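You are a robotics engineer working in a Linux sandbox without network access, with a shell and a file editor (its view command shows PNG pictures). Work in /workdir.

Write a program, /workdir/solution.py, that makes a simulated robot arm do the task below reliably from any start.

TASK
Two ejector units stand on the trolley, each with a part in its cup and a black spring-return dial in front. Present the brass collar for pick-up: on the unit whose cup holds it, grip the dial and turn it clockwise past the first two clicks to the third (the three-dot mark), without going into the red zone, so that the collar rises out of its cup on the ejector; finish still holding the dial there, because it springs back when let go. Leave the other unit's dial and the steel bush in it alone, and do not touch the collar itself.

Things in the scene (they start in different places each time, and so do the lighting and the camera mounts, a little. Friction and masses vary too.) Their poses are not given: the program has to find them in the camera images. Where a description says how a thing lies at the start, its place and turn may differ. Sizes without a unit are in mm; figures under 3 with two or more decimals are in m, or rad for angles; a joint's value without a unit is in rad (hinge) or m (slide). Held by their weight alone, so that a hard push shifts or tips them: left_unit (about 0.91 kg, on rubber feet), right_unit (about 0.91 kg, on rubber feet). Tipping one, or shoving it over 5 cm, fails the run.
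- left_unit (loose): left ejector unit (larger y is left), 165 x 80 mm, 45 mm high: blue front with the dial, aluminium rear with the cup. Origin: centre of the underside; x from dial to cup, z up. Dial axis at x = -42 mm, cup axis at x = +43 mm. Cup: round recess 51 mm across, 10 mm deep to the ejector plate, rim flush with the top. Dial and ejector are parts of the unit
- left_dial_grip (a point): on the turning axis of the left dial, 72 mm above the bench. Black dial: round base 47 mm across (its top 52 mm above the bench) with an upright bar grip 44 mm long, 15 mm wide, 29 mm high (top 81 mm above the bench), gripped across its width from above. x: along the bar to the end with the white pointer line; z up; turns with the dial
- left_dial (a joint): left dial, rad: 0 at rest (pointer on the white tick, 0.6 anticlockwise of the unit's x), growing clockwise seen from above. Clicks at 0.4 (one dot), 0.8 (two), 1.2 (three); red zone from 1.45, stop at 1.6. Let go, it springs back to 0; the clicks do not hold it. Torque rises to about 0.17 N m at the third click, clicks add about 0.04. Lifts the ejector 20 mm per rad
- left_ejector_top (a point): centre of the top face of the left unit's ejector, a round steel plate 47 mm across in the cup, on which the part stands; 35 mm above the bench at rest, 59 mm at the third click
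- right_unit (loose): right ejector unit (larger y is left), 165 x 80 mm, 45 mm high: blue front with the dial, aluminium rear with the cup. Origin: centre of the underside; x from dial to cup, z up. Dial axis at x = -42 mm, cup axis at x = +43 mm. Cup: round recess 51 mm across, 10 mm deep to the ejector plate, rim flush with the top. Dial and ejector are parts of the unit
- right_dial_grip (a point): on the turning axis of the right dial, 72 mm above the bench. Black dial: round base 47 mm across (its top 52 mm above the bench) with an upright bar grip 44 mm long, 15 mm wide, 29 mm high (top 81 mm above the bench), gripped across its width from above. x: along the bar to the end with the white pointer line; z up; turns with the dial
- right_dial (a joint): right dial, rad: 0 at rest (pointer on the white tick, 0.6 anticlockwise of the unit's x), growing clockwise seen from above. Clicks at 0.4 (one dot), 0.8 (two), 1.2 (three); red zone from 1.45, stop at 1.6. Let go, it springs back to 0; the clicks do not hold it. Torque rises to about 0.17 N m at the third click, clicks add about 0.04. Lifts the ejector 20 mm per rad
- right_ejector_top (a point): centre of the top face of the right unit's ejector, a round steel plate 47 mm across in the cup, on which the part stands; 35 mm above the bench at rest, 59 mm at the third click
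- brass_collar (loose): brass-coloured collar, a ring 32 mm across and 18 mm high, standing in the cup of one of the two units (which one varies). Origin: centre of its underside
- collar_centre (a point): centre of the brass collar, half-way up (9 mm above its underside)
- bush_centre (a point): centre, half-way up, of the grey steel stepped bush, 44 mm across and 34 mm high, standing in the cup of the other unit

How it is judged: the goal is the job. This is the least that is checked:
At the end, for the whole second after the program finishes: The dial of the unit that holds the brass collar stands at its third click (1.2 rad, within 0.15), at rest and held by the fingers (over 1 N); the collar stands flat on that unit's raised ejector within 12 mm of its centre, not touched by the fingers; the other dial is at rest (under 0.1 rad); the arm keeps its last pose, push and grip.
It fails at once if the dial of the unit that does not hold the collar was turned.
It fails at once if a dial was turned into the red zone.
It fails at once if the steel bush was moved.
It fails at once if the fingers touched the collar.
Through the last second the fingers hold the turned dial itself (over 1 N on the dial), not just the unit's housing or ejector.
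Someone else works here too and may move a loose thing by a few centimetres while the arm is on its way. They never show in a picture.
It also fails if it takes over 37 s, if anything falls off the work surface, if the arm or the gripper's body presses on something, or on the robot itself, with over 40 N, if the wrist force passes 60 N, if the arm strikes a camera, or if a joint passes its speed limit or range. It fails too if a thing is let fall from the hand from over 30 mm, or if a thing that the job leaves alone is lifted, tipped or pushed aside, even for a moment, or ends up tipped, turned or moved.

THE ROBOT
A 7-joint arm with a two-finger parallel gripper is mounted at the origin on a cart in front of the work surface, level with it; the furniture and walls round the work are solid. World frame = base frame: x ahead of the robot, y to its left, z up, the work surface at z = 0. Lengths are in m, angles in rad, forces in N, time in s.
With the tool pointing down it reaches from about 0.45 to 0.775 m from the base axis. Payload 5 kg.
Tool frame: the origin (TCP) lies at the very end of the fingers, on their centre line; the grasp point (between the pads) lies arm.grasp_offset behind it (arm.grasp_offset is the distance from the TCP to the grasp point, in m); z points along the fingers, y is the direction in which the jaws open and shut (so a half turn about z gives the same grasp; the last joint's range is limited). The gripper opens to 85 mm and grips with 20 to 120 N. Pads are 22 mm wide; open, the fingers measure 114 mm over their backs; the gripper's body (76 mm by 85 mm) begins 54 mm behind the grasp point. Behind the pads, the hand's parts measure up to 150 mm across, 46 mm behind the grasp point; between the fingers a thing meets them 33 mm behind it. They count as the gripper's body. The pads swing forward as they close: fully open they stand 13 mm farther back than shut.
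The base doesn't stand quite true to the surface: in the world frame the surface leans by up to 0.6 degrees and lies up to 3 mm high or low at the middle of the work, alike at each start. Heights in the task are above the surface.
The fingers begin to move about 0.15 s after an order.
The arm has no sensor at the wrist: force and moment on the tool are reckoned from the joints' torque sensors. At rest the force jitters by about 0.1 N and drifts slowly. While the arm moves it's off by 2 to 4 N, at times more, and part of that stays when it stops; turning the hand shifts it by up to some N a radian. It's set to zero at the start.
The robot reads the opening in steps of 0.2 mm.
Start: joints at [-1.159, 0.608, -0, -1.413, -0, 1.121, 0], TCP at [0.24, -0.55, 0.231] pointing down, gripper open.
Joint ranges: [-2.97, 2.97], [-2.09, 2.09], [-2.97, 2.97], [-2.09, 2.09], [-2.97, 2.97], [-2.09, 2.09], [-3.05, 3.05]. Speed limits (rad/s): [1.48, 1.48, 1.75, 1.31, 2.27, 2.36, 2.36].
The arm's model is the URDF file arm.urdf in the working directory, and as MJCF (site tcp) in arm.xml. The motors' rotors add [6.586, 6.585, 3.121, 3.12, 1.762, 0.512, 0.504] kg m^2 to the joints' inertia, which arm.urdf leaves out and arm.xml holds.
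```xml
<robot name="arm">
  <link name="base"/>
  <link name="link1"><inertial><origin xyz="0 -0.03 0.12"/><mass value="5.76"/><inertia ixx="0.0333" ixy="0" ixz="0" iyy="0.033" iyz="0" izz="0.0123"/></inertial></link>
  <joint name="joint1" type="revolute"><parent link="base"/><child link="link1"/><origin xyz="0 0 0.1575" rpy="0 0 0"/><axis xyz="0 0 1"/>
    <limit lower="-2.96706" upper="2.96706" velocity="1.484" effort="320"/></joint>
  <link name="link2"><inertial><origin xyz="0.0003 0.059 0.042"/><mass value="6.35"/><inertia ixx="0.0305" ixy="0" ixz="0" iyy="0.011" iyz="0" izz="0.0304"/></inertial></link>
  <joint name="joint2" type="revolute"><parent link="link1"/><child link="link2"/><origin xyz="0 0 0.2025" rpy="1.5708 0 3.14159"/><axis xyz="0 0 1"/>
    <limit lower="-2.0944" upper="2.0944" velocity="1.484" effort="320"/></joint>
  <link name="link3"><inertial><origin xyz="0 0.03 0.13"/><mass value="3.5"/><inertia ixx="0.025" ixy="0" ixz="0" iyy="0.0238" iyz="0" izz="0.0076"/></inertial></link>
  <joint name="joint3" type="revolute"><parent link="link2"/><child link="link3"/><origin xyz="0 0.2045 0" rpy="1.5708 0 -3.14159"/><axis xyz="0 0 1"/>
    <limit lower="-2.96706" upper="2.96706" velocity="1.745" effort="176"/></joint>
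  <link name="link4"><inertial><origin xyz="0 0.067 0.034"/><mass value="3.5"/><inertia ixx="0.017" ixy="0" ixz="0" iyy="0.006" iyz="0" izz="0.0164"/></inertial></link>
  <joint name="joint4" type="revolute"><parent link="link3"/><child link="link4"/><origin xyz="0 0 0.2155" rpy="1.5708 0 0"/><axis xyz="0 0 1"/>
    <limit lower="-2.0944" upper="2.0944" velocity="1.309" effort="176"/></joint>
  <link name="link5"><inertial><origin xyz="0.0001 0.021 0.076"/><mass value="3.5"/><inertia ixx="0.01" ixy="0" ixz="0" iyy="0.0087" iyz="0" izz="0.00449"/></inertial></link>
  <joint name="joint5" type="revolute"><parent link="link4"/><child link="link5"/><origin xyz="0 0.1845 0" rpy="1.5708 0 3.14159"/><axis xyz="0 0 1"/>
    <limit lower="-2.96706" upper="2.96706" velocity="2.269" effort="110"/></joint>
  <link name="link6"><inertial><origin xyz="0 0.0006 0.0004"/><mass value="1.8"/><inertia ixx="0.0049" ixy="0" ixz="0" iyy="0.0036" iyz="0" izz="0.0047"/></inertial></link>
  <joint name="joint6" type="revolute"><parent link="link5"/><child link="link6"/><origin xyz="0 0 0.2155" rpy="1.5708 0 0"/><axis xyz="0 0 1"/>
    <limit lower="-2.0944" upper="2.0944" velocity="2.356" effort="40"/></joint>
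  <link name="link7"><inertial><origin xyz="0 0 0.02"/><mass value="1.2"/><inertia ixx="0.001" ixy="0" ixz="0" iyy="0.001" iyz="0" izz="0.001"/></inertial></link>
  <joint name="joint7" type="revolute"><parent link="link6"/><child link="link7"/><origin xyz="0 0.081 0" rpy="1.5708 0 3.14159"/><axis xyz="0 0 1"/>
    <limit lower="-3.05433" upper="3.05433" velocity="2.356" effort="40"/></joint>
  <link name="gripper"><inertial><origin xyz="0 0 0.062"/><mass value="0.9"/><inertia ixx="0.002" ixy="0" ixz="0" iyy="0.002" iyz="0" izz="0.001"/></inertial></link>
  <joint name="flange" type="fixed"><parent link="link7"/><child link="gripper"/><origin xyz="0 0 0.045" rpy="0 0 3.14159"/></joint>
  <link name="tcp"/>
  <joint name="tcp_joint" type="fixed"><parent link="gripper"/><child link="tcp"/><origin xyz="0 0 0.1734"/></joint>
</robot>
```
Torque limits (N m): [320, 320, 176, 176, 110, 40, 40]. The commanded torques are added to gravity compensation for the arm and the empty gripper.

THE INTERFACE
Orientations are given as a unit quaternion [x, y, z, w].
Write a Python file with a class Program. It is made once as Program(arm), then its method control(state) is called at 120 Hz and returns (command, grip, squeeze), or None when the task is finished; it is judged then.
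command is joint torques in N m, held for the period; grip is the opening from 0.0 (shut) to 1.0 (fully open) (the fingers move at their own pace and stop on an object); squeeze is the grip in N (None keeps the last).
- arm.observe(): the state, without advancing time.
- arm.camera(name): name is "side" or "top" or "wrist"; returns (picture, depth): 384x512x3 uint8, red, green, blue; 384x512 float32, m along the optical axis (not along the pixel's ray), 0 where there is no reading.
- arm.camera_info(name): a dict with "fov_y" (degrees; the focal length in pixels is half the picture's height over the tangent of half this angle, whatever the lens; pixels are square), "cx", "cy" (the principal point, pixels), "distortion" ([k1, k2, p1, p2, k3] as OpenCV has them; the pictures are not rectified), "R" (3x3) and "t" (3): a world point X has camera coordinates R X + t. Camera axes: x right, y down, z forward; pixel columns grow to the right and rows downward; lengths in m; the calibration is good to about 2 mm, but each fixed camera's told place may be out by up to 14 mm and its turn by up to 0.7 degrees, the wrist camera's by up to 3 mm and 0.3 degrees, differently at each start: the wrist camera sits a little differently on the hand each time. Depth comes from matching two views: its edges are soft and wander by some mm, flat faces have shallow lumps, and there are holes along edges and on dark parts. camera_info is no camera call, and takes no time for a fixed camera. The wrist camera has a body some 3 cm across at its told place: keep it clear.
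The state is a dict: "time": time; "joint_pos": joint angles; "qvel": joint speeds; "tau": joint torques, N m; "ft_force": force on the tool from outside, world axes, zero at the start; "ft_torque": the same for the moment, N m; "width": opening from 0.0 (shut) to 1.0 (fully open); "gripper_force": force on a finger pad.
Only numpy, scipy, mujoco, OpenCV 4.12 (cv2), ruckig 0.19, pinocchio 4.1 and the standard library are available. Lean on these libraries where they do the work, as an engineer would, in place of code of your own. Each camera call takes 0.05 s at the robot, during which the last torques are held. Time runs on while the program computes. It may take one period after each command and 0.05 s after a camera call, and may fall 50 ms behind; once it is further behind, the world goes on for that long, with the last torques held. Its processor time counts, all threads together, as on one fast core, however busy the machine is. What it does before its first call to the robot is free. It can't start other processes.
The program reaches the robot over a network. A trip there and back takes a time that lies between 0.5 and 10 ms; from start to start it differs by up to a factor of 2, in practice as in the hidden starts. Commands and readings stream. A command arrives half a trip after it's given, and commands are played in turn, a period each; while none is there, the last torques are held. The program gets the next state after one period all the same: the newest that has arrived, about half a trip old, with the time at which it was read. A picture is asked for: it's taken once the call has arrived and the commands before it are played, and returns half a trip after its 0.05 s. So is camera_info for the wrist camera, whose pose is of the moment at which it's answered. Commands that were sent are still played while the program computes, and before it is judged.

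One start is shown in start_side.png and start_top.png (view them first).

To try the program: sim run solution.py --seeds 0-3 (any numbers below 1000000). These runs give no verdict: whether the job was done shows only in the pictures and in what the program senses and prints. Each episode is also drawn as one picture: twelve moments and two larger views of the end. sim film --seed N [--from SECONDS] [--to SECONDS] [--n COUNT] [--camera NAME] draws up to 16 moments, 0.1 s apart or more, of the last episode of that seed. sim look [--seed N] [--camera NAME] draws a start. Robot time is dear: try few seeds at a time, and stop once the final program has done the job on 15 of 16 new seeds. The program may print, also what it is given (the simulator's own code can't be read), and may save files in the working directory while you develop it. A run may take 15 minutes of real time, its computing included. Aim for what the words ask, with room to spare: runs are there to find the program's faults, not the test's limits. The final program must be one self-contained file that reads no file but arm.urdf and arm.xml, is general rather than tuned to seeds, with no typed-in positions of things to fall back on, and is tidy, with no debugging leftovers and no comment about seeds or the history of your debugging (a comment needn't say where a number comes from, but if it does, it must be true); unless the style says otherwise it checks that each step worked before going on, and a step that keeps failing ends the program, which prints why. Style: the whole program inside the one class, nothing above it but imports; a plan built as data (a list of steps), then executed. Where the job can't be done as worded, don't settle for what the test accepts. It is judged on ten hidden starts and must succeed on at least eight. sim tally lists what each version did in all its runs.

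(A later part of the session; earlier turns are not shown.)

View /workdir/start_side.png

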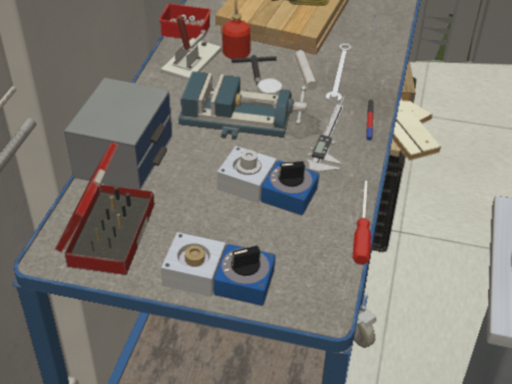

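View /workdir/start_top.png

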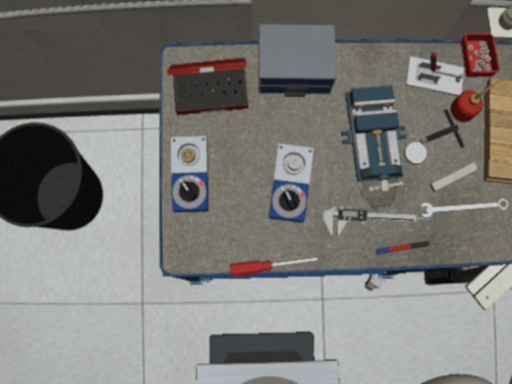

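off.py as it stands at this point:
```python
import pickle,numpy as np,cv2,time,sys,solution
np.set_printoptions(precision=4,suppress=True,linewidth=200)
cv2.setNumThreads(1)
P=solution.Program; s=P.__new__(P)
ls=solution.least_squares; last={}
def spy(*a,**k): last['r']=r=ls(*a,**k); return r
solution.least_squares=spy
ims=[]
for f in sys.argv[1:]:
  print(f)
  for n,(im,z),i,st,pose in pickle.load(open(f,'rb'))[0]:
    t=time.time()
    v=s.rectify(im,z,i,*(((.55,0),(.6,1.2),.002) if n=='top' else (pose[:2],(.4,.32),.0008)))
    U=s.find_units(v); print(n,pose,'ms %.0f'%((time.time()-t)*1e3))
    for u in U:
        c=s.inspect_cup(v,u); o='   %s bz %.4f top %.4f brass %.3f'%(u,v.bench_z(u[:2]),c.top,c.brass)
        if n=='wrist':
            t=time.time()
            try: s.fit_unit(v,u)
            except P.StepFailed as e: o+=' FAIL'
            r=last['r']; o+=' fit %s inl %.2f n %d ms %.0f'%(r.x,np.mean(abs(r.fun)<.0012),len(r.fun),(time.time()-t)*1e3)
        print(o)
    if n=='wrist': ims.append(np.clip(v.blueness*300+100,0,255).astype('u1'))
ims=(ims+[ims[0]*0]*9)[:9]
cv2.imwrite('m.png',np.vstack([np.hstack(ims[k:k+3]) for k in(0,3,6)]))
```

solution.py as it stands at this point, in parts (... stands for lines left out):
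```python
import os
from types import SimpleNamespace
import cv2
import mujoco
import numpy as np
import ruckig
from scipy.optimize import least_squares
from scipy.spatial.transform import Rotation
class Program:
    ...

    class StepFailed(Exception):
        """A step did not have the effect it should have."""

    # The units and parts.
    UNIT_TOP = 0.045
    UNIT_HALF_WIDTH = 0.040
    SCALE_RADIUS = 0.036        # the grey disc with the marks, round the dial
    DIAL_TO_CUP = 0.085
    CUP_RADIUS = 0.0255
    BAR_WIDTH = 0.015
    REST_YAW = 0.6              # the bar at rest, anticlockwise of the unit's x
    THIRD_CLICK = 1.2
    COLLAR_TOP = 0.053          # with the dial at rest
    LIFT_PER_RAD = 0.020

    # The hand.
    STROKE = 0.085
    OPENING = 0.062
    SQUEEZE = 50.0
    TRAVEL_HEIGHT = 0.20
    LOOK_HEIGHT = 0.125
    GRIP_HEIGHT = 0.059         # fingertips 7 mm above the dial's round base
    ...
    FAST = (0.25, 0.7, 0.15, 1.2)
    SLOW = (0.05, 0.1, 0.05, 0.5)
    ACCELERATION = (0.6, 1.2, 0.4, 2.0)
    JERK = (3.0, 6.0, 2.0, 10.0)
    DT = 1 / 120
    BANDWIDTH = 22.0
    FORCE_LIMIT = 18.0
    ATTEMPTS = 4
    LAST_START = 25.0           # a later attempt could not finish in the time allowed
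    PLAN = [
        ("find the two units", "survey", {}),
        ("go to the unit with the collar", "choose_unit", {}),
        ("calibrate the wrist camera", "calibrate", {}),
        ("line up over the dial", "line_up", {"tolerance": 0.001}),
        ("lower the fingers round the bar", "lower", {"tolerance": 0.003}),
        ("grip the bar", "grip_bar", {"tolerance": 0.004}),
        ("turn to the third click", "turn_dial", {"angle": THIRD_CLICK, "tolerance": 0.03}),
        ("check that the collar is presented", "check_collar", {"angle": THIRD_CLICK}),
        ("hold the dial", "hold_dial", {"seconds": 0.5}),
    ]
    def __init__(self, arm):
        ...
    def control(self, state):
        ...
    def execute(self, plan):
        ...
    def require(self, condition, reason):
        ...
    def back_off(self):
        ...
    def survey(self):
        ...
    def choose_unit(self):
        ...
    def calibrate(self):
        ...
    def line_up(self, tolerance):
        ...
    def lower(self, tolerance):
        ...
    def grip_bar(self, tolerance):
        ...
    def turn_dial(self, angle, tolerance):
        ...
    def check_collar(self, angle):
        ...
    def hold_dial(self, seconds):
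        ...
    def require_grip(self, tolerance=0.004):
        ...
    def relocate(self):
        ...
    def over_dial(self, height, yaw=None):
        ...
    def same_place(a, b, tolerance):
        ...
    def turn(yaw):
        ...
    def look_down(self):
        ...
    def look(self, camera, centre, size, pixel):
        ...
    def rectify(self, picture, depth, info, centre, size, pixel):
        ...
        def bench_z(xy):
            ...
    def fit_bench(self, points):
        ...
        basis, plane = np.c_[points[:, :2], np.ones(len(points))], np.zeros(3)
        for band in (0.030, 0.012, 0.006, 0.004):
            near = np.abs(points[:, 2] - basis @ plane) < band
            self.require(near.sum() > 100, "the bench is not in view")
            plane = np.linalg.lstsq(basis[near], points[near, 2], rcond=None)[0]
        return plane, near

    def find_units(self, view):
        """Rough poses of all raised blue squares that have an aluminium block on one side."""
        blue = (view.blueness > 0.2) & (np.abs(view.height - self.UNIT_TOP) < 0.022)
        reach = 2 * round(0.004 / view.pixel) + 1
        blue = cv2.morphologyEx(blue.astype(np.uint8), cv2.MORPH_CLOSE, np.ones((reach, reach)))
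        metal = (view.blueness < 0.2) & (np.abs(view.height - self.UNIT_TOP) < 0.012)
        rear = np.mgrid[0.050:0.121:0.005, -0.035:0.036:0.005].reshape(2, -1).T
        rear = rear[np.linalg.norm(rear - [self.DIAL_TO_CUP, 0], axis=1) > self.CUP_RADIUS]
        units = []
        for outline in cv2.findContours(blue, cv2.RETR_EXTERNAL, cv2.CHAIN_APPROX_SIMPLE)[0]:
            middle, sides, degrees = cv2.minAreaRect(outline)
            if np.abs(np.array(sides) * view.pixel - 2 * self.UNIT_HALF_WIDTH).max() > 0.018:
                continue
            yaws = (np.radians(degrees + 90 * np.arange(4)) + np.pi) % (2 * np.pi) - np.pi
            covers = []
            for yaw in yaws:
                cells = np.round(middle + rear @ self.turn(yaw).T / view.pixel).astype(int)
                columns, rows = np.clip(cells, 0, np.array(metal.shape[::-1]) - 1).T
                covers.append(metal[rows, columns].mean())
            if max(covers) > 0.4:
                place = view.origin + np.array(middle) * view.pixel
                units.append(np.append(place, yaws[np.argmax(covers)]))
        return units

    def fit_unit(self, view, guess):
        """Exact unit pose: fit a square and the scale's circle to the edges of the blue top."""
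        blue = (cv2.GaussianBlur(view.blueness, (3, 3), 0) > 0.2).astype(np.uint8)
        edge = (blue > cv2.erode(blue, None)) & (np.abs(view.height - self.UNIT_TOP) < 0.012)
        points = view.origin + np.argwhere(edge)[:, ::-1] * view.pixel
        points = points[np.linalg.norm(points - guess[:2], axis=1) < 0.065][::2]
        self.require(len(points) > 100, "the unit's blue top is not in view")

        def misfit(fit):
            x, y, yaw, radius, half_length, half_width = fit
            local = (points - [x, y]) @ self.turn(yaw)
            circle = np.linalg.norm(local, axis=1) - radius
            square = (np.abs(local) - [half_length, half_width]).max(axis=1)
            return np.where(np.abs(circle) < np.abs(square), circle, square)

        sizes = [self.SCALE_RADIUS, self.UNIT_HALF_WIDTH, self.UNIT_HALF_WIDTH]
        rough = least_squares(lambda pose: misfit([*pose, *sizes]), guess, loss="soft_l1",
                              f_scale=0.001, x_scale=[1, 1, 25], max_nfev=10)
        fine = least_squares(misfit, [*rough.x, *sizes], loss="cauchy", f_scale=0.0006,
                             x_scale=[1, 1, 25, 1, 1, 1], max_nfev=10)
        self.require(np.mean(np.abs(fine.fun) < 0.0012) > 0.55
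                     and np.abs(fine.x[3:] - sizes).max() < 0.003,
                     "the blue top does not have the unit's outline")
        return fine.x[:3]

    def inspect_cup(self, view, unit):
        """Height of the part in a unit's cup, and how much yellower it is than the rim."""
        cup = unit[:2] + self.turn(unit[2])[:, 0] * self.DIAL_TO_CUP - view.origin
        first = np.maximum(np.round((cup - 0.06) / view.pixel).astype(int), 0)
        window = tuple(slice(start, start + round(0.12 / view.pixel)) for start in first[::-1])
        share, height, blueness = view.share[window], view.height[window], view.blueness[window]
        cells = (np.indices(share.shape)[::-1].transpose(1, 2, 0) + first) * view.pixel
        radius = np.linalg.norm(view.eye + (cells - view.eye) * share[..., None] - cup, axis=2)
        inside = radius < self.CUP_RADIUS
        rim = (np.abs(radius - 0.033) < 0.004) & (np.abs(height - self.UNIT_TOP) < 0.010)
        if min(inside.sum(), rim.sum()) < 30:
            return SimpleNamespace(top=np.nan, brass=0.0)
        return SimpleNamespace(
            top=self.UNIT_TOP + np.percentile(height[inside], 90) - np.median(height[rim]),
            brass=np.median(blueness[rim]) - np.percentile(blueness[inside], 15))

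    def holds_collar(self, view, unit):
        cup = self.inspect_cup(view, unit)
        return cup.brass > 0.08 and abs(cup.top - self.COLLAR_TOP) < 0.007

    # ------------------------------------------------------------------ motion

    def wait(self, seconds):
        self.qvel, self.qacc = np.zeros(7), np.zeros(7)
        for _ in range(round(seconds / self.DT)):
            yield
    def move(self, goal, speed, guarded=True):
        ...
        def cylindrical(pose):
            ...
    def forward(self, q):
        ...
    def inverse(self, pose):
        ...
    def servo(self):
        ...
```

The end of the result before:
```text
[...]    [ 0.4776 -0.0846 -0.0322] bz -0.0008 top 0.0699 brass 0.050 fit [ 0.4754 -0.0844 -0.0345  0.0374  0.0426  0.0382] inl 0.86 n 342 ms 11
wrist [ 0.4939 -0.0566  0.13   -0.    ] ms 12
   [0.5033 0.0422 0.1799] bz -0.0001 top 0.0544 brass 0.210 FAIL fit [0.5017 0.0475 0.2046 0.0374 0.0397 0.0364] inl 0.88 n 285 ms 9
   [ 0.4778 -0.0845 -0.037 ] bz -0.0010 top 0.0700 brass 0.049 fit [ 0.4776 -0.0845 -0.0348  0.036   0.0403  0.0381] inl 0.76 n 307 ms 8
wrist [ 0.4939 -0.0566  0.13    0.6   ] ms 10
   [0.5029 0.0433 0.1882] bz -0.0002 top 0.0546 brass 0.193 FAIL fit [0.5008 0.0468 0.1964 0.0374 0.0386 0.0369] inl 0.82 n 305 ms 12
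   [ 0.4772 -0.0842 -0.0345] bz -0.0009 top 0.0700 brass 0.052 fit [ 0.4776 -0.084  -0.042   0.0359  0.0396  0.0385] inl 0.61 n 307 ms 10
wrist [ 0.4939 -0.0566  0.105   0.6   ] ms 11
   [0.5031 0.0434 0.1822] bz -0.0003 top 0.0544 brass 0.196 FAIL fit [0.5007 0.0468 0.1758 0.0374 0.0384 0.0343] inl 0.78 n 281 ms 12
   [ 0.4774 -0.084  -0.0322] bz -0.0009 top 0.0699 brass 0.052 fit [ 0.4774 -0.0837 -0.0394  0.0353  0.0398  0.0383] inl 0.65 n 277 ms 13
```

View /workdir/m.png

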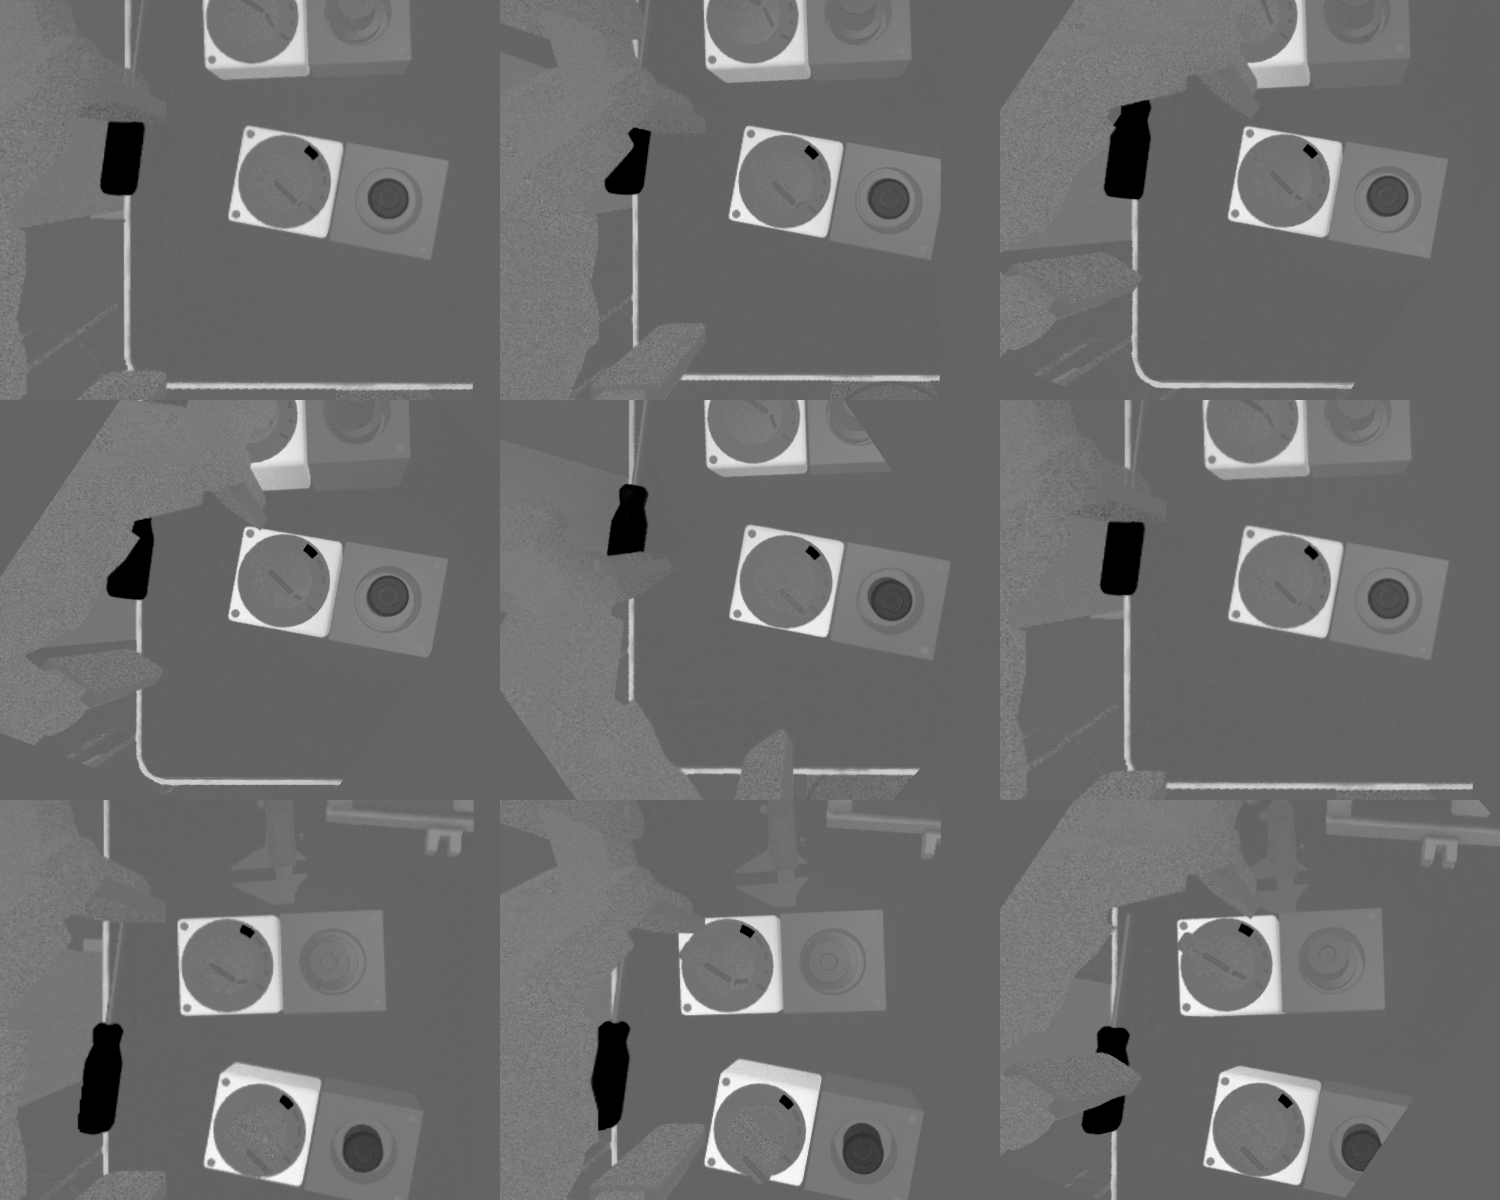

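```bash
cd /workdir; cat > ed.py <<'E'
s=open('solution.py').read()
a=s.index('    def find_units'); b=s.index('    def inspect_cup')
s=s[:a]+'''    def find_units(self, view):
        """Rough poses of the two best raised blue rings with an aluminium block to one side."""
        off_top = np.abs(view.height - self.UNIT_TOP)
        blue = ((view.blueness > self.BLUE) & (off_top < 0.025)).astype(np.float32)
        metal = (view.blueness < self.BLUE) & (off_top < 0.012)

        reach = round(0.046 / view.pixel)
        radius = np.hypot(*np.mgrid[-reach:reach + 1, -reach:reach + 1]) * view.pixel
        ring = np.abs(radius - self.SCALE_RADIUS - 0.004) < 0.004
        disc = radius < self.SCALE_RADIUS - 0.002
        score = cv2.filter2D(blue, -1, ring / ring.sum() - 2 * disc / disc.sum(),
                             borderType=cv2.BORDER_CONSTANT)

        rear = np.mgrid[0.050:0.121:0.005, -0.0375:0.038:0.005].reshape(2, -1).T
        rear = rear[np.linalg.norm(rear - [self.DIAL_TO_CUP, 0], axis=1) > self.CUP_RADIUS]
        yaws = np.arange(-1.2, 1.21, 0.04)      # the dials are in front
        offsets = np.array([rear @ self.turn(yaw).T for yaw in yaws]) / view.pixel
        units = []
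        for _ in range(4):
            _, best, _, middle = cv2.minMaxLoc(score)
            if best < 0.25 or len(units) == 2:
                break
            cv2.circle(score, middle, round(0.07 / view.pixel), 0, cv2.FILLED)
            cells = np.clip(np.round(middle + offsets), 0, np.array(metal.shape[::-1]) - 1)
            cover = metal[cells[..., 1].astype(int), cells[..., 0].astype(int)].mean(axis=1)
            if cover.max() > 0.5:
                yaw = np.median(yaws[cover > 0.9 * cover.max()])
                units.append(np.append(view.origin + np.array(middle) * view.pixel, yaw))
        return units

    def fit_unit(self, view, guess):
        """Exact unit pose from the edges of the blue top: the dial's axis is the centre of the
        inner, round edge, and the yaw is that of the outer, straight ones."""
        smooth = cv2.GaussianBlur(view.blueness, (3, 3), 0)
        blue = (smooth > self.BLUE).astype(np.uint8)
        edge = (blue > cv2.erode(blue, None)) & (np.abs(view.height - self.UNIT_TOP) < 0.015)
        points = view.origin + np.argwhere(edge)[:, ::-1] * view.pixel - guess[:2]
        slope = np.c_[cv2.Sobel(smooth, -1, 1, 0)[edge], cv2.Sobel(smooth, -1, 0, 1)[edge]]
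        slope /= np.linalg.norm(slope, axis=1, keepdims=True) + 1e-9

        radius = np.linalg.norm(points, axis=1)
        round_edge = points[(np.sum(slope * points, axis=1) > 0.9 * radius)
                            & (np.abs(radius - self.SCALE_RADIUS) < 0.006)]
        circle = self.robust_fit(
            lambda fit: np.linalg.norm(round_edge - fit[:2], axis=1) - fit[2],
            [0, 0, self.SCALE_RADIUS], least=100, name="round edge")
        self.require(abs(circle[2] - self.SCALE_RADIUS) < 0.002, "the scale has the wrong size")

        def normals(yaw):
            return np.vstack([self.turn(yaw).T, -self.turn(yaw).T])

        side = np.argmin(slope @ normals(guess[2]).T, axis=1)
        outward = np.sum((points - circle[:2]) * normals(guess[2])[side], axis=1)
        straight = (np.abs(outward - self.UNIT_HALF_WIDTH) < 0.006) & (radius < 0.056)
        points, side = points[straight] - circle[:2], side[straight]
        square = self.robust_fit(
            lambda fit: np.sum(points * normals(fit[0])[side], axis=1) - fit[1:][side],
            [guess[2]] + 4 * [self.UNIT_HALF_WIDTH], least=100, name="straight edges")
        return np.append(guess[:2] + circle[:2], square[0])

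    def robust_fit(self, misfit, start, least, name):
        """Parameters that put at least `least` edge points within 1 mm of the shape."""
        problem = f"too little of the unit's {name} is in view"
        self.require(len(misfit(np.array(start))) >= least, problem)
        fit = least_squares(lambda x: 1000 * misfit(x), start, loss="soft_l1", f_scale=0.4,
                            x_scale="jac", ftol=1e-4, max_nfev=20)
        self.require(np.sum(np.abs(fit.fun) < 1) >= least, problem)
        return fit.x

'''+s[b:]
s=s.replace("SCALE_RADIUS = 0.036 ","SCALE_RADIUS = 0.037 ").replace("    LIFT_PER_RAD = 0.020\n","    LIFT_PER_RAD = 0.020\n    BLUE = 0.22                 # least blueness, (B - R) / (B + R), of the housing's paint\n")
open('solution.py','w').write(s)
s=open('off.py').read()
s=s.replace("last={}","last=[]").replace("last['r']=r=ls(*a,**k); return r","r=ls(*a,**k); last.append(r); return r")
s=s.replace("try: s.fit_unit(v,u)","last.clear()\n            try: o+=' fit %s'%s.fit_unit(v,u)")
s=s.replace("r=last['r']; o+=' fit %s inl %.2f n %d ms %.0f'%(r.x,np.mean(abs(r.fun)<.0012),len(r.fun),(time.time()-t)*1e3)","o+=' '.join(' [%.4f %d/%d it%d]'%(r.x[2],np.sum(abs(r.fun)<1),len(r.fun),r.nfev) for r in last)+' ms %.0f'%((time.time()-t)*1e3)")
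open('off.py','w').write(s)
E
python ed.py; python off.py dev/p1_1.pkl
```

```text
dev/p1_1.pkl
top [ 0.2401 -0.5496  0.2308 -1.159 ] ms 30
   [0.492 0.064 0.18 ] bz -0.0085 top 0.0557 brass 0.252
   [ 0.466 -0.07  -0.02 ] bz -0.0101 top 0.0692 brass 0.058
wrist [0.474  0.0632 0.2    0.    ] ms 21
   [0.5012 0.048  0.18  ] bz -0.0002 top 0.0538 brass 0.176 fit [0.5014 0.0483 0.1814] [0.0376 355/355 it6]  [0.0380 332/337 it8] ms 7
   [ 0.4756 -0.0832 -0.1   ] bz -0.0011 top 0.0700 brass 0.059 fit [ 0.4753 -0.0833 -0.0432] [0.0374 227/227 it6]  [0.0404 228/233 it16] ms 8
wrist [0.474  0.0632 0.13   0.    ] ms 17
   [0.5012 0.048  0.18  ] bz -0.0004 top 0.0539 brass 0.176 fit [0.5015 0.0481 0.1823] [0.0375 354/354 it6]  [0.0379 365/373 it8] ms 7
   [ 0.4756 -0.0832 -0.12  ] bz -0.0013 top 0.0700 brass 0.055 fit [ 0.4754 -0.0834 -0.0457] [0.0373 227/227 it4]  [0.0411 217/226 it17] ms 8
wrist [0.474  0.0632 0.13   0.6   ] ms 17
   [0.5004 0.0472 0.18  ] bz -0.0003 top 0.0539 brass 0.172 fit [0.5007 0.0475 0.1769] [0.0375 342/342 it6]  [0.0385 348/358 it10] ms 7
   [ 0.474  -0.0824 -0.12  ] bz -0.0011 top 0.0680 brass 0.054 FAIL [0.0387 113/113 it8] ms 4
wrist [0.474  0.0632 0.105  0.6   ] ms 17
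   [0.5012 0.0472 0.18  ] bz -0.0004 top 0.0538 brass 0.172 fit [0.5007 0.0475 0.1775] [0.0374 337/337 it6]  [0.0385 344/355 it10] ms 7
   [ 0.474  -0.0824 -0.12  ] bz -0.0011 top 0.0663 brass 0.053 FAIL [0.0387 113/113 it9] ms 4
wrist [ 0.474   0.0632  0.13   -0.6   ] ms 16
   [0.5028 0.048  0.18  ] bz -0.0003 top 0.0540 brass 0.196 fit [0.5025 0.0482 0.1845] [0.0376 348/348 it6]  [0.0374 351/357 it10] ms 7
   [ 0.4764 -0.0832 -1.04  ] bz -0.0012 top nan brass 0.000 FAIL [0.0375 224/224 it4] ms 3
wrist [0.474  0.0632 0.2    0.    ] ms 16
   [0.5012 0.048  0.18  ] bz -0.0002 top 0.0539 brass 0.176 fit [0.5014 0.0482 0.1815] [0.0376 352/352 it6]  [0.0380 285/291 it8] ms 7
   [ 0.4756 -0.0832 -0.12  ] bz -0.0011 top 0.0701 brass 0.058 fit [ 0.4753 -0.0833 -0.0438] [0.0374 226/226 it6]  [0.0404 238/242 it13] ms 7
wrist [ 0.4939 -0.0566  0.2    -0.    ] ms 15
   [0.5011 0.0474 0.2   ] bz 0.0001 top 0.0539 brass 0.198 fit [0.5013 0.0476 0.1903] [0.0375 342/342 it6]  [0.0370 214/219 it9] ms 7
   [ 0.4755 -0.0846 -0.04  ] bz -0.0008 top 0.0700 brass 0.051 fit [ 0.4754 -0.0845 -0.0372] [0.0375 351/351 it5]  [0.0384 299/307 it8] ms 6
wrist [ 0.4939 -0.0566  0.13   -0.    ] ms 17
   [0.5019 0.0466 0.2   ] bz -0.0001 top 0.0539 brass 0.210 fit [0.5014 0.0473 0.1935] [0.0375 329/331 it6]  [0.0368 218/229 it9] ms 7
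   [ 0.4755 -0.0846 -0.04  ] bz -0.0010 top 0.0701 brass 0.051 fit [ 0.4755 -0.0846 -0.037 ] [0.0374 302/304 it4]  [0.0383 287/296 it8] ms 6
wrist [ 0.4939 -0.0566  0.13    0.6   ] ms 18
   [0.5011 0.0466 0.18  ] bz -0.0002 top 0.0545 brass 0.193 fit [0.5006 0.0467 0.1933] [0.0375 345/345 it6]  [0.0370 236/246 it11] ms 8
   [ 0.4747 -0.0854 -0.02  ] bz -0.0010 top 0.0701 brass 0.053 fit [ 0.4747 -0.0852 -0.0394] [0.0374 318/327 it5]  [0.0400 256/263 it11] ms 7
wrist [ 0.4939 -0.0566  0.105   0.6   ] ms 19
   [ 0.4747 -0.0854 -0.02  ] bz -0.0009 top 0.0700 brass 0.052 fit [ 0.4749 -0.085  -0.0371] [0.0372 287/287 it5]  [0.0397 225/236 it10] ms 7
```

```bash
cd /workdir; cat > tail.txt <<'E'

import pickle
Base=Program
class Program(Base):
    def __init__(s,arm):
        s.pics=[];s.log=[];s.tag=''
        super().__init__(arm)
        for _,n,_ in s.PLAN:
            def wrap(f,n):
                def g(**k):
                    s.tag=n
                    yield from f(**k)
                    print('%5.2f'%s.state['time'],n,None if s.unit is None else s.unit.round(4),'cam',(1e3*s.camera_error).round(1),'bz %.4f'%s.bench_z,'F',s.force.round(1),'w %.1f gf %.0f'%(s.state['width']*85,s.state['gripper_force']))
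                return g
            setattr(s,n,wrap(getattr(s,n),n))
    def rectify(s,p,d,i,c,size,px):
        s.pics.append(('top' if px>.001 else 'wrist',(p,d),i,s.state,s.pose.copy()))
        return super().rectify(p,d,i,c,size,px)
    def control(s,st):
        r=super().control(st)
        s.log.append((s.tag,np.r_[st['time'],s.pose,(s.q-st['joint_pos'])*1e3,st['ft_force'],st['ft_torque'],st['width']*85,st['gripper_force']]))
        if r is None:
            f='/workdir/dev/r_%s.pkl'%os.urandom(2).hex(); print(f); pickle.dump((s.pics,s.log),open(f,'wb'))
        return r
E
cat solution.py tail.txt > dbg.py; sim run dbg.py --seeds 0-2
```

```text
seed 0: ran (16.22 s)
  peaks (forces smoothed over 0.04 s; joint_speed as a share of its limit): {'wrist_N': 26.09, 'joint_speed': 0.51}
  printed:
     0.01 survey None cam [0. 0.] bz 0.0000 F [-0. -0.  0.] w 85.0 gf 0
     2.87 choose_unit [ 0.5328 -0.0028  0.1   ] cam [0. 0.] bz -0.0007 F [-8.  -5.1 -1.4] w 62.1 gf 0
     6.80 calibrate [ 0.534  -0.0018  0.0898] cam [-1.2 -0.9] bz -0.0007 F [-9.8 -7.4  0.4] w 62.1 gf 0
     7.55 line_up [ 0.534  -0.0018  0.0892] cam [-1.2 -0.9] bz -0.0007 F [-8.9 -7.2 -0.7] w 62.1 gf 0
     9.62 lower [ 0.534  -0.0018  0.0892] cam [-1.2 -0.9] bz -0.0007 F [-9.6 -8.3  1.3] w 62.1 gf 0
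    11.07 grip_bar [ 0.534  -0.0018  0.0892] cam [-1.2 -0.9] bz -0.0007 F [-12.9  -5.5  10. ] w 13.7 gf 50
    14.29 turn_dial [ 0.5339 -0.002   0.1086] cam [-1.2 -0.9] bz -0.0007 F [-11.9   2.4  20.4] w 13.7 gf 52
    Dial at 1.22 rad, collar raised 25.2 mm.
    14.36 check_collar [ 0.5339 -0.002   0.1086] cam [-1.2 -0.9] bz -0.0007 F [-11.8   2.4  20.3] w 13.7 gf 52
    14.92 hold_dial [ 0.5339 -0.002   0.1086] cam [-1.2 -0.9] bz -0.0007 F [-10.9   0.7  20.5] w 13.7 gf 52
    /workdir/dev/r_2c76.pkl
seed 1: ran (16.37 s)
  peaks (forces smoothed over 0.04 s; joint_speed as a share of its limit): {'wrist_N': 26.42, 'joint_speed': 0.51}
  printed:
     0.01 survey None cam [0. 0.] bz 0.0000 F [0. 0. 0.] w 85.0 gf 0
     3.05 choose_unit [0.5016 0.048  0.18  ] cam [0. 0.] bz -0.0002 F [ 1.3  6.9 -0.6] w 62.1 gf 0
     7.02 calibrate [0.5021 0.0463 0.1784] cam [-0.5  1.7] bz -0.0003 F [ 1.3 10.6  1.3] w 62.1 gf 0
     7.70 line_up [0.5022 0.0462 0.178 ] cam [-0.5  1.7] bz -0.0003 F [-0.5  9.4  1.1] w 62.1 gf 0
     9.77 lower [0.5022 0.0462 0.178 ] cam [-0.5  1.7] bz -0.0003 F [0.  9.2 1.5] w 62.1 gf 0
    11.22 grip_bar [0.5022 0.0462 0.178 ] cam [-0.5  1.7] bz -0.0003 F [-1.9 10.3  9.5] w 13.7 gf 50
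    14.44 turn_dial [0.5023 0.0461 0.1883] cam [-0.5  1.7] bz -0.0003 F [-2.   3.6 20.4] w 13.7 gf 51
    Dial at 1.21 rad, collar raised 25.1 mm.
    14.51 check_collar [0.5023 0.0461 0.1883] cam [-0.5  1.7] bz -0.0003 F [-2.   3.6 20.4] w 13.7 gf 51
    15.07 hold_dial [0.5023 0.0461 0.1883] cam [-0.5  1.7] bz -0.0003 F [-1.6  3.2 21.4] w 13.7 gf 51
    /workdir/dev/r_d18d.pkl
seed 2: ran (16.02 s)
  peaks (forces smoothed over 0.04 s; joint_speed as a share of its limit): {'wrist_N': 25.65, 'joint_speed': 0.51}
  printed:
     0.01 survey None cam [0. 0.] bz 0.0000 F [ 0. -0.  0.] w 85.0 gf 0
     2.62 choose_unit [ 0.5128 -0.1048 -0.18  ] cam [0. 0.] bz -0.0018 F [-1.   0.9 -0.2] w 62.1 gf 0
     6.62 calibrate [ 0.5144 -0.1035 -0.1839] cam [-1.4 -1. ] bz -0.0019 F [ 0.3 -0.1 -0.2] w 62.1 gf 0
     7.32 line_up [ 0.5144 -0.1036 -0.1837] cam [-1.4 -1. ] bz -0.0019 F [-2.3  1.4  0.8] w 62.1 gf 0
     9.39 lower [ 0.5144 -0.1036 -0.1837] cam [-1.4 -1. ] bz -0.0019 F [-1.1  1.3  0.7] w 62.1 gf 0
    10.86 grip_bar [ 0.5144 -0.1036 -0.1837] cam [-1.4 -1. ] bz -0.0019 F [-3.1  2.8  7.5] w 13.7 gf 50
    14.07 turn_dial [ 0.5145 -0.1033 -0.1626] cam [-1.4 -1. ] bz -0.0019 F [-1.2  0.9 17.3] w 13.7 gf 52
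    Dial at 1.22 rad, collar raised 25.1 mm.
    14.15 check_collar [ 0.5145 -0.1033 -0.1626] cam [-1.4 -1. ] bz -0.0019 F [-1.1  0.9 17.3] w 13.7 gf 52
    14.72 hold_dial [ 0.5145 -0.1033 -0.1626] cam [-1.4 -1. ] bz -0.0019 F [-0.6  0.8 18.5] w 13.7 gf 52
    /workdir/dev/r_0e6b.pkl
seed 0 drawn, picture: /workdir/pics/film_5_0.png
seed 1 drawn, picture: /workdir/pics/film_5_1.png
seed 2 drawn, picture: /workdir/pics/film_5_2.png
3 run
```

View /workdir/pics/film_5_0.png

```bash
cd /workdir; cat > lg.py <<'E'
import pickle,numpy as np,cv2,sys
np.set_printoptions(precision=2,suppress=True,linewidth=200)
pics,log=pickle.load(open(sys.argv[1],'rb'))
for t,r in log[::10]:
    if t in('grip_bar','turn_dial','hold_dial','centre','relax'): print(t,'%.2f'%r[0],(r[1:4]*1e3).round(2),'%.2f'%r[4],r[12:18],r[18:])
cv2.imwrite('m.png',np.hstack([p[1][0][...,::-1] for p in (pics[-4],pics[-3],pics[-1])]))
E
python lg.py dev/r_2c76.pkl; python off.py dev/r_2c76.pkl;python lg.py dev/r_2c76.pkl >/dev/null
```

View /workdir/m.png

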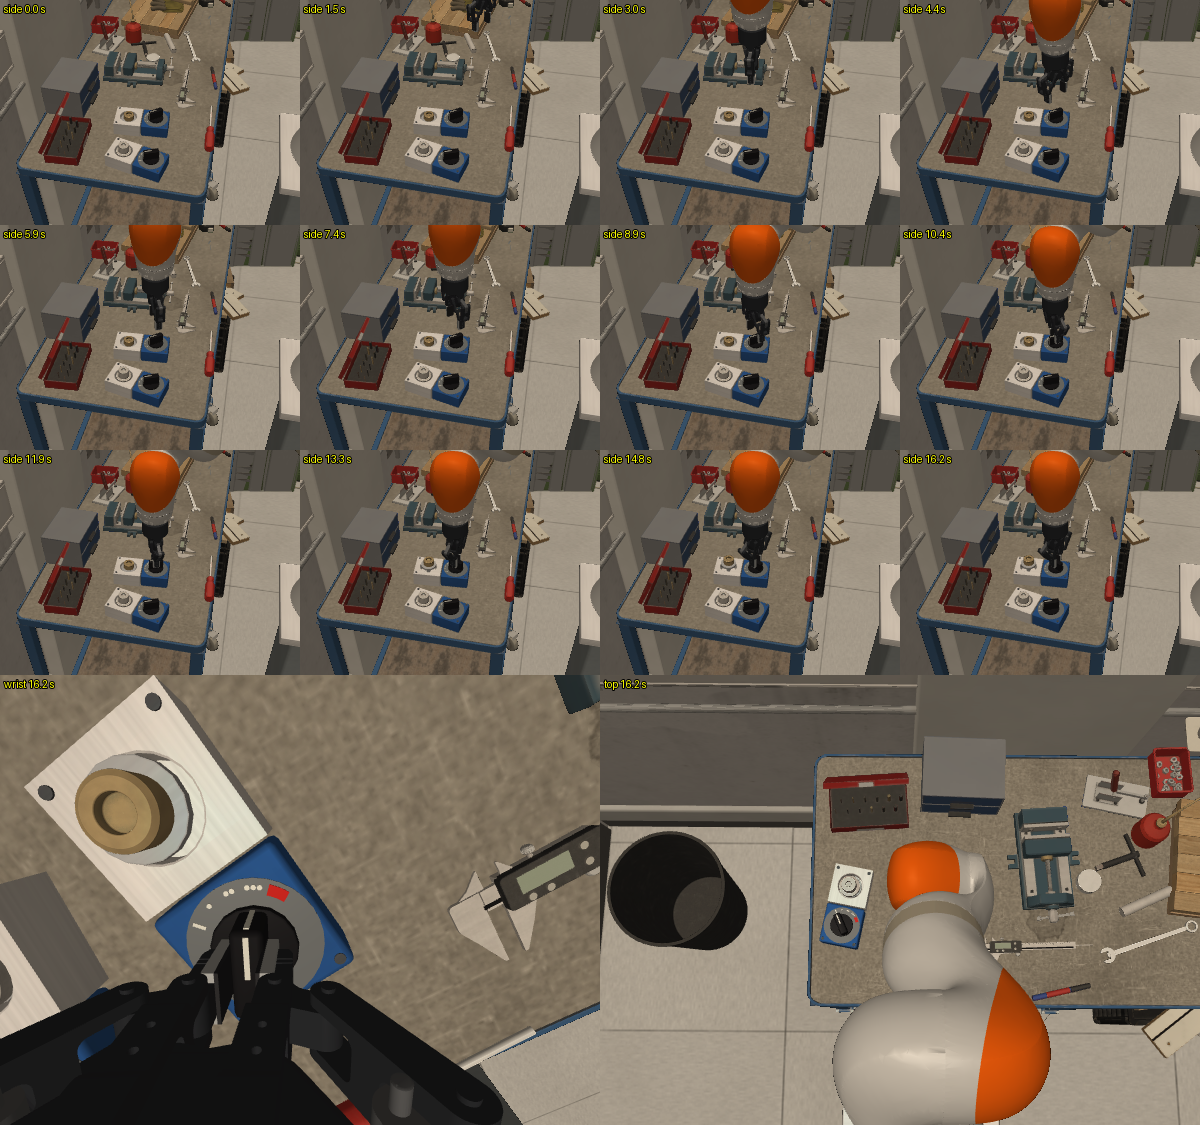

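```text
grip_bar 9.62 [534.01  -1.79  58.31] 0.69 [-9.65 -8.35  1.22 -1.37  1.66  0.59] [62.06  0.  ]
grip_bar 9.76 [534.01  -1.79  58.31] 0.69 [-9.64 -8.9   1.01 -1.47  1.67  0.6 ] [62.06  0.  ]
grip_bar 9.84 [534.01  -1.79  58.31] 0.69 [-9.51 -8.94  1.32 -1.44  1.66  0.59] [61.83  0.  ]
grip_bar 9.93 [534.01  -1.79  58.31] 0.69 [-9.63 -9.05  1.78 -1.45  1.68  0.61] [56.38  0.  ]
grip_bar 10.01 [534.01  -1.79  58.31] 0.69 [-9.87 -9.46  1.6  -1.54  1.72  0.63] [50.46  0.  ]
grip_bar 10.09 [534.01  -1.79  58.31] 0.69 [-9.89 -8.88  1.76 -1.43  1.71  0.61] [44.77  0.  ]
grip_bar 10.18 [534.01  -1.79  58.31] 0.69 [-9.53 -8.82  1.68 -1.42  1.67  0.59] [39.09  0.  ]
grip_bar 10.26 [534.01  -1.79  58.31] 0.69 [-9.7  -9.05  1.71 -1.47  1.67  0.6 ] [33.16  0.  ]
grip_bar 10.34 [534.01  -1.79  58.31] 0.69 [-9.62 -9.09  1.79 -1.46  1.68  0.61] [27.48  0.  ]
grip_bar 10.43 [534.01  -1.79  58.31] 0.69 [-9.48 -8.88  1.71 -1.43  1.67  0.59] [21.56  0.  ]
grip_bar 10.51 [534.01  -1.79  58.31] 0.69 [-12.34  -5.79   4.61  -0.76   2.26   0.6 ] [15.87  2.02]
grip_bar 10.59 [534.01  -1.79  58.31] 0.69 [-11.2   -7.3    4.11  -1.31   1.89   0.65] [13.74 49.43]
grip_bar 10.68 [534.01  -1.79  58.31] 0.69 [-11.63  -7.16   7.02  -1.25   1.97   0.66] [13.74 49.81]
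grip_bar 10.76 [534.01  -1.79  58.31] 0.69 [-12.12  -6.65   7.89  -1.13   2.06   0.67] [13.74 49.91]
grip_bar 10.84 [534.01  -1.79  58.31] 0.69 [-12.29  -6.36   8.5   -1.06   2.12   0.67] [13.74 49.96]
grip_bar 10.93 [534.01  -1.79  58.31] 0.69 [-12.76  -5.73   9.56  -0.95   2.2    0.67] [13.74 50.15]
grip_bar 11.01 [534.01  -1.79  58.31] 0.69 [-12.78  -5.54   9.72  -0.92   2.21   0.67] [13.74 50.22]
turn_dial 11.09 [534.01  -1.79  58.31] 0.69 [-13.22  -5.43  10.38  -0.9    2.3    0.68] [13.74 50.31]
turn_dial 11.18 [534.01  -1.79  58.31] 0.69 [-13.53  -5.23  10.98  -0.84   2.33   0.69] [13.74 50.4 ]
turn_dial 11.26 [534.01  -1.79  58.31] 0.69 [-14.4   -5.16  11.33  -0.81   2.49   0.73] [13.74 50.48]
turn_dial 11.34 [534.01  -1.79  58.31] 0.68 [-15.35  -3.73  10.44  -0.64   2.66   0.74] [13.74 50.52]
turn_dial 11.43 [534.01  -1.79  58.31] 0.66 [-13.53  -4.08  10.54  -0.68   2.35   0.66] [13.74 50.59]
turn_dial 11.51 [534.01  -1.79  58.31] 0.63 [-14.1   -2.76  11.62  -0.39   2.48   0.67] [13.74 50.63]
turn_dial 11.59 [534.01  -1.79  58.31] 0.59 [-14.04  -2.1   13.63  -0.19   2.49   0.66] [13.74 50.7 ]
turn_dial 11.68 [534.01  -1.79  58.31] 0.55 [-14.08  -3.4   12.5   -0.43   2.52   0.67] [13.74 50.74]
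turn_dial 11.76 [534.01  -1.79  58.31] 0.51 [-15.42  -3.03  14.91  -0.25   2.77   0.7 ] [13.74 50.78]
turn_dial 11.84 [534.01  -1.79  58.31] 0.46 [-13.92  -2.9   13.04  -0.28   2.5    0.59] [13.74 50.76]
turn_dial 11.93 [534.01  -1.79  58.31] 0.42 [-13.27  -0.44  14.43   0.26   2.41   0.52] [13.74 50.79]
turn_dial 12.01 [534.01  -1.79  58.31] 0.38 [-14.6   -1.87  13.04  -0.03   2.66   0.58] [13.74 50.75]
turn_dial 12.09 [534.01  -1.79  58.31] 0.34 [-14.1   -0.36  15.34   0.32   2.61   0.55] [13.74 50.85]
turn_dial 12.18 [534.01  -1.79  58.31] 0.30 [-15.02   0.1   12.78   0.34   2.73   0.61] [13.74 50.87]
turn_dial 12.26 [534.01  -1.79  58.31] 0.26 [-16.05   1.56  15.     0.67   2.92   0.68] [13.74 50.92]
turn_dial 12.34 [534.01  -1.79  58.31] 0.21 [-14.72   1.06  16.89   0.73   2.69   0.63] [13.74 50.95]
turn_dial 12.43 [534.01  -1.79  58.31] 0.17 [-13.34   0.37  14.59   0.52   2.47   0.54] [13.74 50.95]
turn_dial 12.51 [534.01  -1.79  58.31] 0.13 [-12.38   1.4   15.89   0.77   2.27   0.49] [13.74 50.98]
turn_dial 12.59 [534.01  -1.79  58.31] 0.09 [-13.28   2.27  16.06   0.97   2.42   0.52] [13.74 51.04]
turn_dial 12.68 [534.01  -1.79  58.31] 0.05 [-13.7    1.37  15.69   0.84   2.49   0.51] [13.74 51.02]
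turn_dial 12.76 [534.01  -1.79  58.31] 0.01 [-12.72   3.29  16.82   1.26   2.3    0.46] [13.74 51.06]
turn_dial 12.84 [534.01  -1.79  58.31] -0.04 [-13.23   1.17  16.51   0.87   2.39   0.46] [13.74 51.07]
turn_dial 12.93 [534.01  -1.79  58.31] -0.08 [-12.17   0.93  16.43   0.86   2.21   0.4 ] [13.74 51.12]
turn_dial 13.01 [534.01  -1.79  58.31] -0.12 [-11.42   2.28  17.47   1.15   2.06   0.42] [13.74 51.13]
turn_dial 13.09 [534.01  -1.79  58.31] -0.16 [-12.59   2.66  16.63   1.19   2.26   0.5 ] [13.74 51.18]
turn_dial 13.18 [534.01  -1.79  58.31] -0.20 [-12.76   2.82  17.35   1.25   2.25   0.52] [13.74 51.19]
turn_dial 13.26 [534.01  -1.79  58.31] -0.24 [-13.21   1.33  15.76   0.94   2.34   0.48] [13.74 51.22]
turn_dial 13.34 [534.01  -1.79  58.31] -0.29 [-13.76   2.75  17.99   1.3    2.39   0.52] [13.74 51.28]
turn_dial 13.43 [534.01  -1.79  58.31] -0.33 [-12.62   3.69  17.19   1.41   2.2    0.5 ] [13.74 51.32]
turn_dial 13.51 [534.01  -1.79  58.31] -0.37 [-11.51   2.77  18.61   1.31   1.95   0.4 ] [13.74 51.34]
turn_dial 13.59 [534.01  -1.79  58.31] -0.41 [-9.78  1.25 17.87  1.06  1.63  0.28] [13.74 51.29]
turn_dial 13.68 [534.01  -1.79  58.31] -0.45 [-10.99   1.72  18.23   1.13   1.84   0.36] [13.74 51.4 ]
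turn_dial 13.76 [534.01  -1.79  58.31] -0.48 [-9.47  2.34 17.18  1.22  1.59  0.32] [13.74 51.45]
turn_dial 13.84 [534.01  -1.79  58.31] -0.50 [-10.85   1.8   19.1    1.18   1.76   0.37] [13.74 51.47]
turn_dial 13.93 [534.01  -1.79  58.31] -0.51 [-11.51   2.62  19.31   1.32   1.86   0.43] [13.74 51.47]
turn_dial 14.01 [534.01  -1.79  58.31] -0.51 [-11.94   2.7   20.     1.29   1.92   0.46] [13.74 51.52]
turn_dial 14.09 [534.01  -1.79  58.31] -0.51 [-11.96   2.63  19.58   1.28   1.93   0.47] [13.74 51.51]
turn_dial 14.18 [534.01  -1.79  58.31] -0.51 [-11.79   2.48  20.03   1.24   1.88   0.48] [13.74 51.53]
turn_dial 14.26 [534.01  -1.79  58.31] -0.51 [-11.84   2.43  20.26   1.24   1.88   0.48] [13.74 51.53]
hold_dial 14.46 [534.01  -1.79  58.31] -0.51 [-11.76   1.66  20.17   1.11   1.89   0.45] [13.74 51.54]
hold_dial 14.54 [534.01  -1.79  58.31] -0.51 [-11.66   1.52  20.24   1.07   1.84   0.46] [13.74 51.54]
hold_dial 14.62 [534.01  -1.79  58.31] -0.51 [-11.55   1.01  20.93   0.97   1.84   0.45] [13.74 51.58]
hold_dial 14.71 [534.01  -1.79  58.31] -0.51 [-11.38   1.19  20.5    0.99   1.81   0.45] [13.74 51.58]
hold_dial 14.79 [534.01  -1.79  58.31] -0.51 [-11.19   1.05  20.28   0.97   1.79   0.43] [13.74 51.6 ]
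hold_dial 14.88 [534.01  -1.79  58.31] -0.51 [-10.95   0.67  20.64   0.87   1.73   0.42] [13.74 51.61]
dev/r_2c76.pkl
top [ 0.2401 -0.5496  0.2309 -1.159 ] ms 23
   [ 0.522  0.166 -0.24 ] bz 0.0040 top 0.0687 brass 0.049
   [ 0.54  -0.002  0.06 ] bz 0.0033 top 0.0552 brass 0.249
wrist [ 0.54  -0.002  0.2    0.06 ] ms 20
   [ 0.5328 -0.0028  0.1   ] bz -0.0007 top 0.0540 brass 0.190 fit [ 0.5327 -0.0024  0.0953] [0.0374 366/366 it6]  [0.0383 324/331 it9] ms 10
wrist [ 0.5328 -0.0028  0.1243 -0.5   ] ms 18
   [ 0.5328 -0.002   0.08  ] bz -0.0006 top 0.0540 brass 0.188 fit [ 0.5325 -0.002   0.0997] [0.0374 351/351 it6]  [0.0375 220/230 it10] ms 8
wrist [ 0.5325 -0.002   0.1244  0.7   ] ms 18
   [ 0.5341 -0.0036  0.1   ] bz -0.0007 top 0.0540 brass 0.200 fit [ 0.5336 -0.0033  0.0898] [0.0374 338/342 it6]  [0.0389 312/324 it9] ms 8
   [0.5133 0.1572 1.18  ] bz 0.0006 top nan brass 0.000 FAIL [0.0368 160/160 it10] ms 6
wrist [ 0.534  -0.0018  0.1243  0.6898] ms 18
   [ 0.534  -0.0034  0.1   ] bz -0.0007 top 0.0539 brass 0.200 fit [ 0.5336 -0.0033  0.0892] [0.0373 332/334 it5]  [0.0388 310/320 it10] ms 8
   [0.5132 0.1574 1.18  ] bz 0.0006 top nan brass 0.000 FAIL [0.0369 163/163 it10] ms 5
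wrist [ 0.534  -0.0018  0.0583  0.6892] ms 18
   [ 0.5348 -0.0034  0.1   ] bz -0.0006 top 0.0540 brass 0.200 fit [ 0.534  -0.0034  0.0877] [0.0372 284/288 it6]  [0.0386 249/257 it12] ms 9
wrist [ 0.534  -0.0018  0.0583 -0.5108] ms 17
   [ 0.5324 -0.0026  0.1   ] bz -0.0006 top 0.0782 brass 0.206 fit [ 0.5324 -0.0022  0.1086] [0.0374 254/254 it6]  [0.0369 122/130 it10] ms 7
wrist [ 0.534  -0.0018  0.0583 -0.5108] ms 16
   [ 0.5324 -0.0026  0.1   ] bz -0.0006 top 0.0782 brass 0.205 fit [ 0.5323 -0.0022  0.1109] [0.0374 254/254 it6]  [0.0369 115/123 it10] ms 7
```

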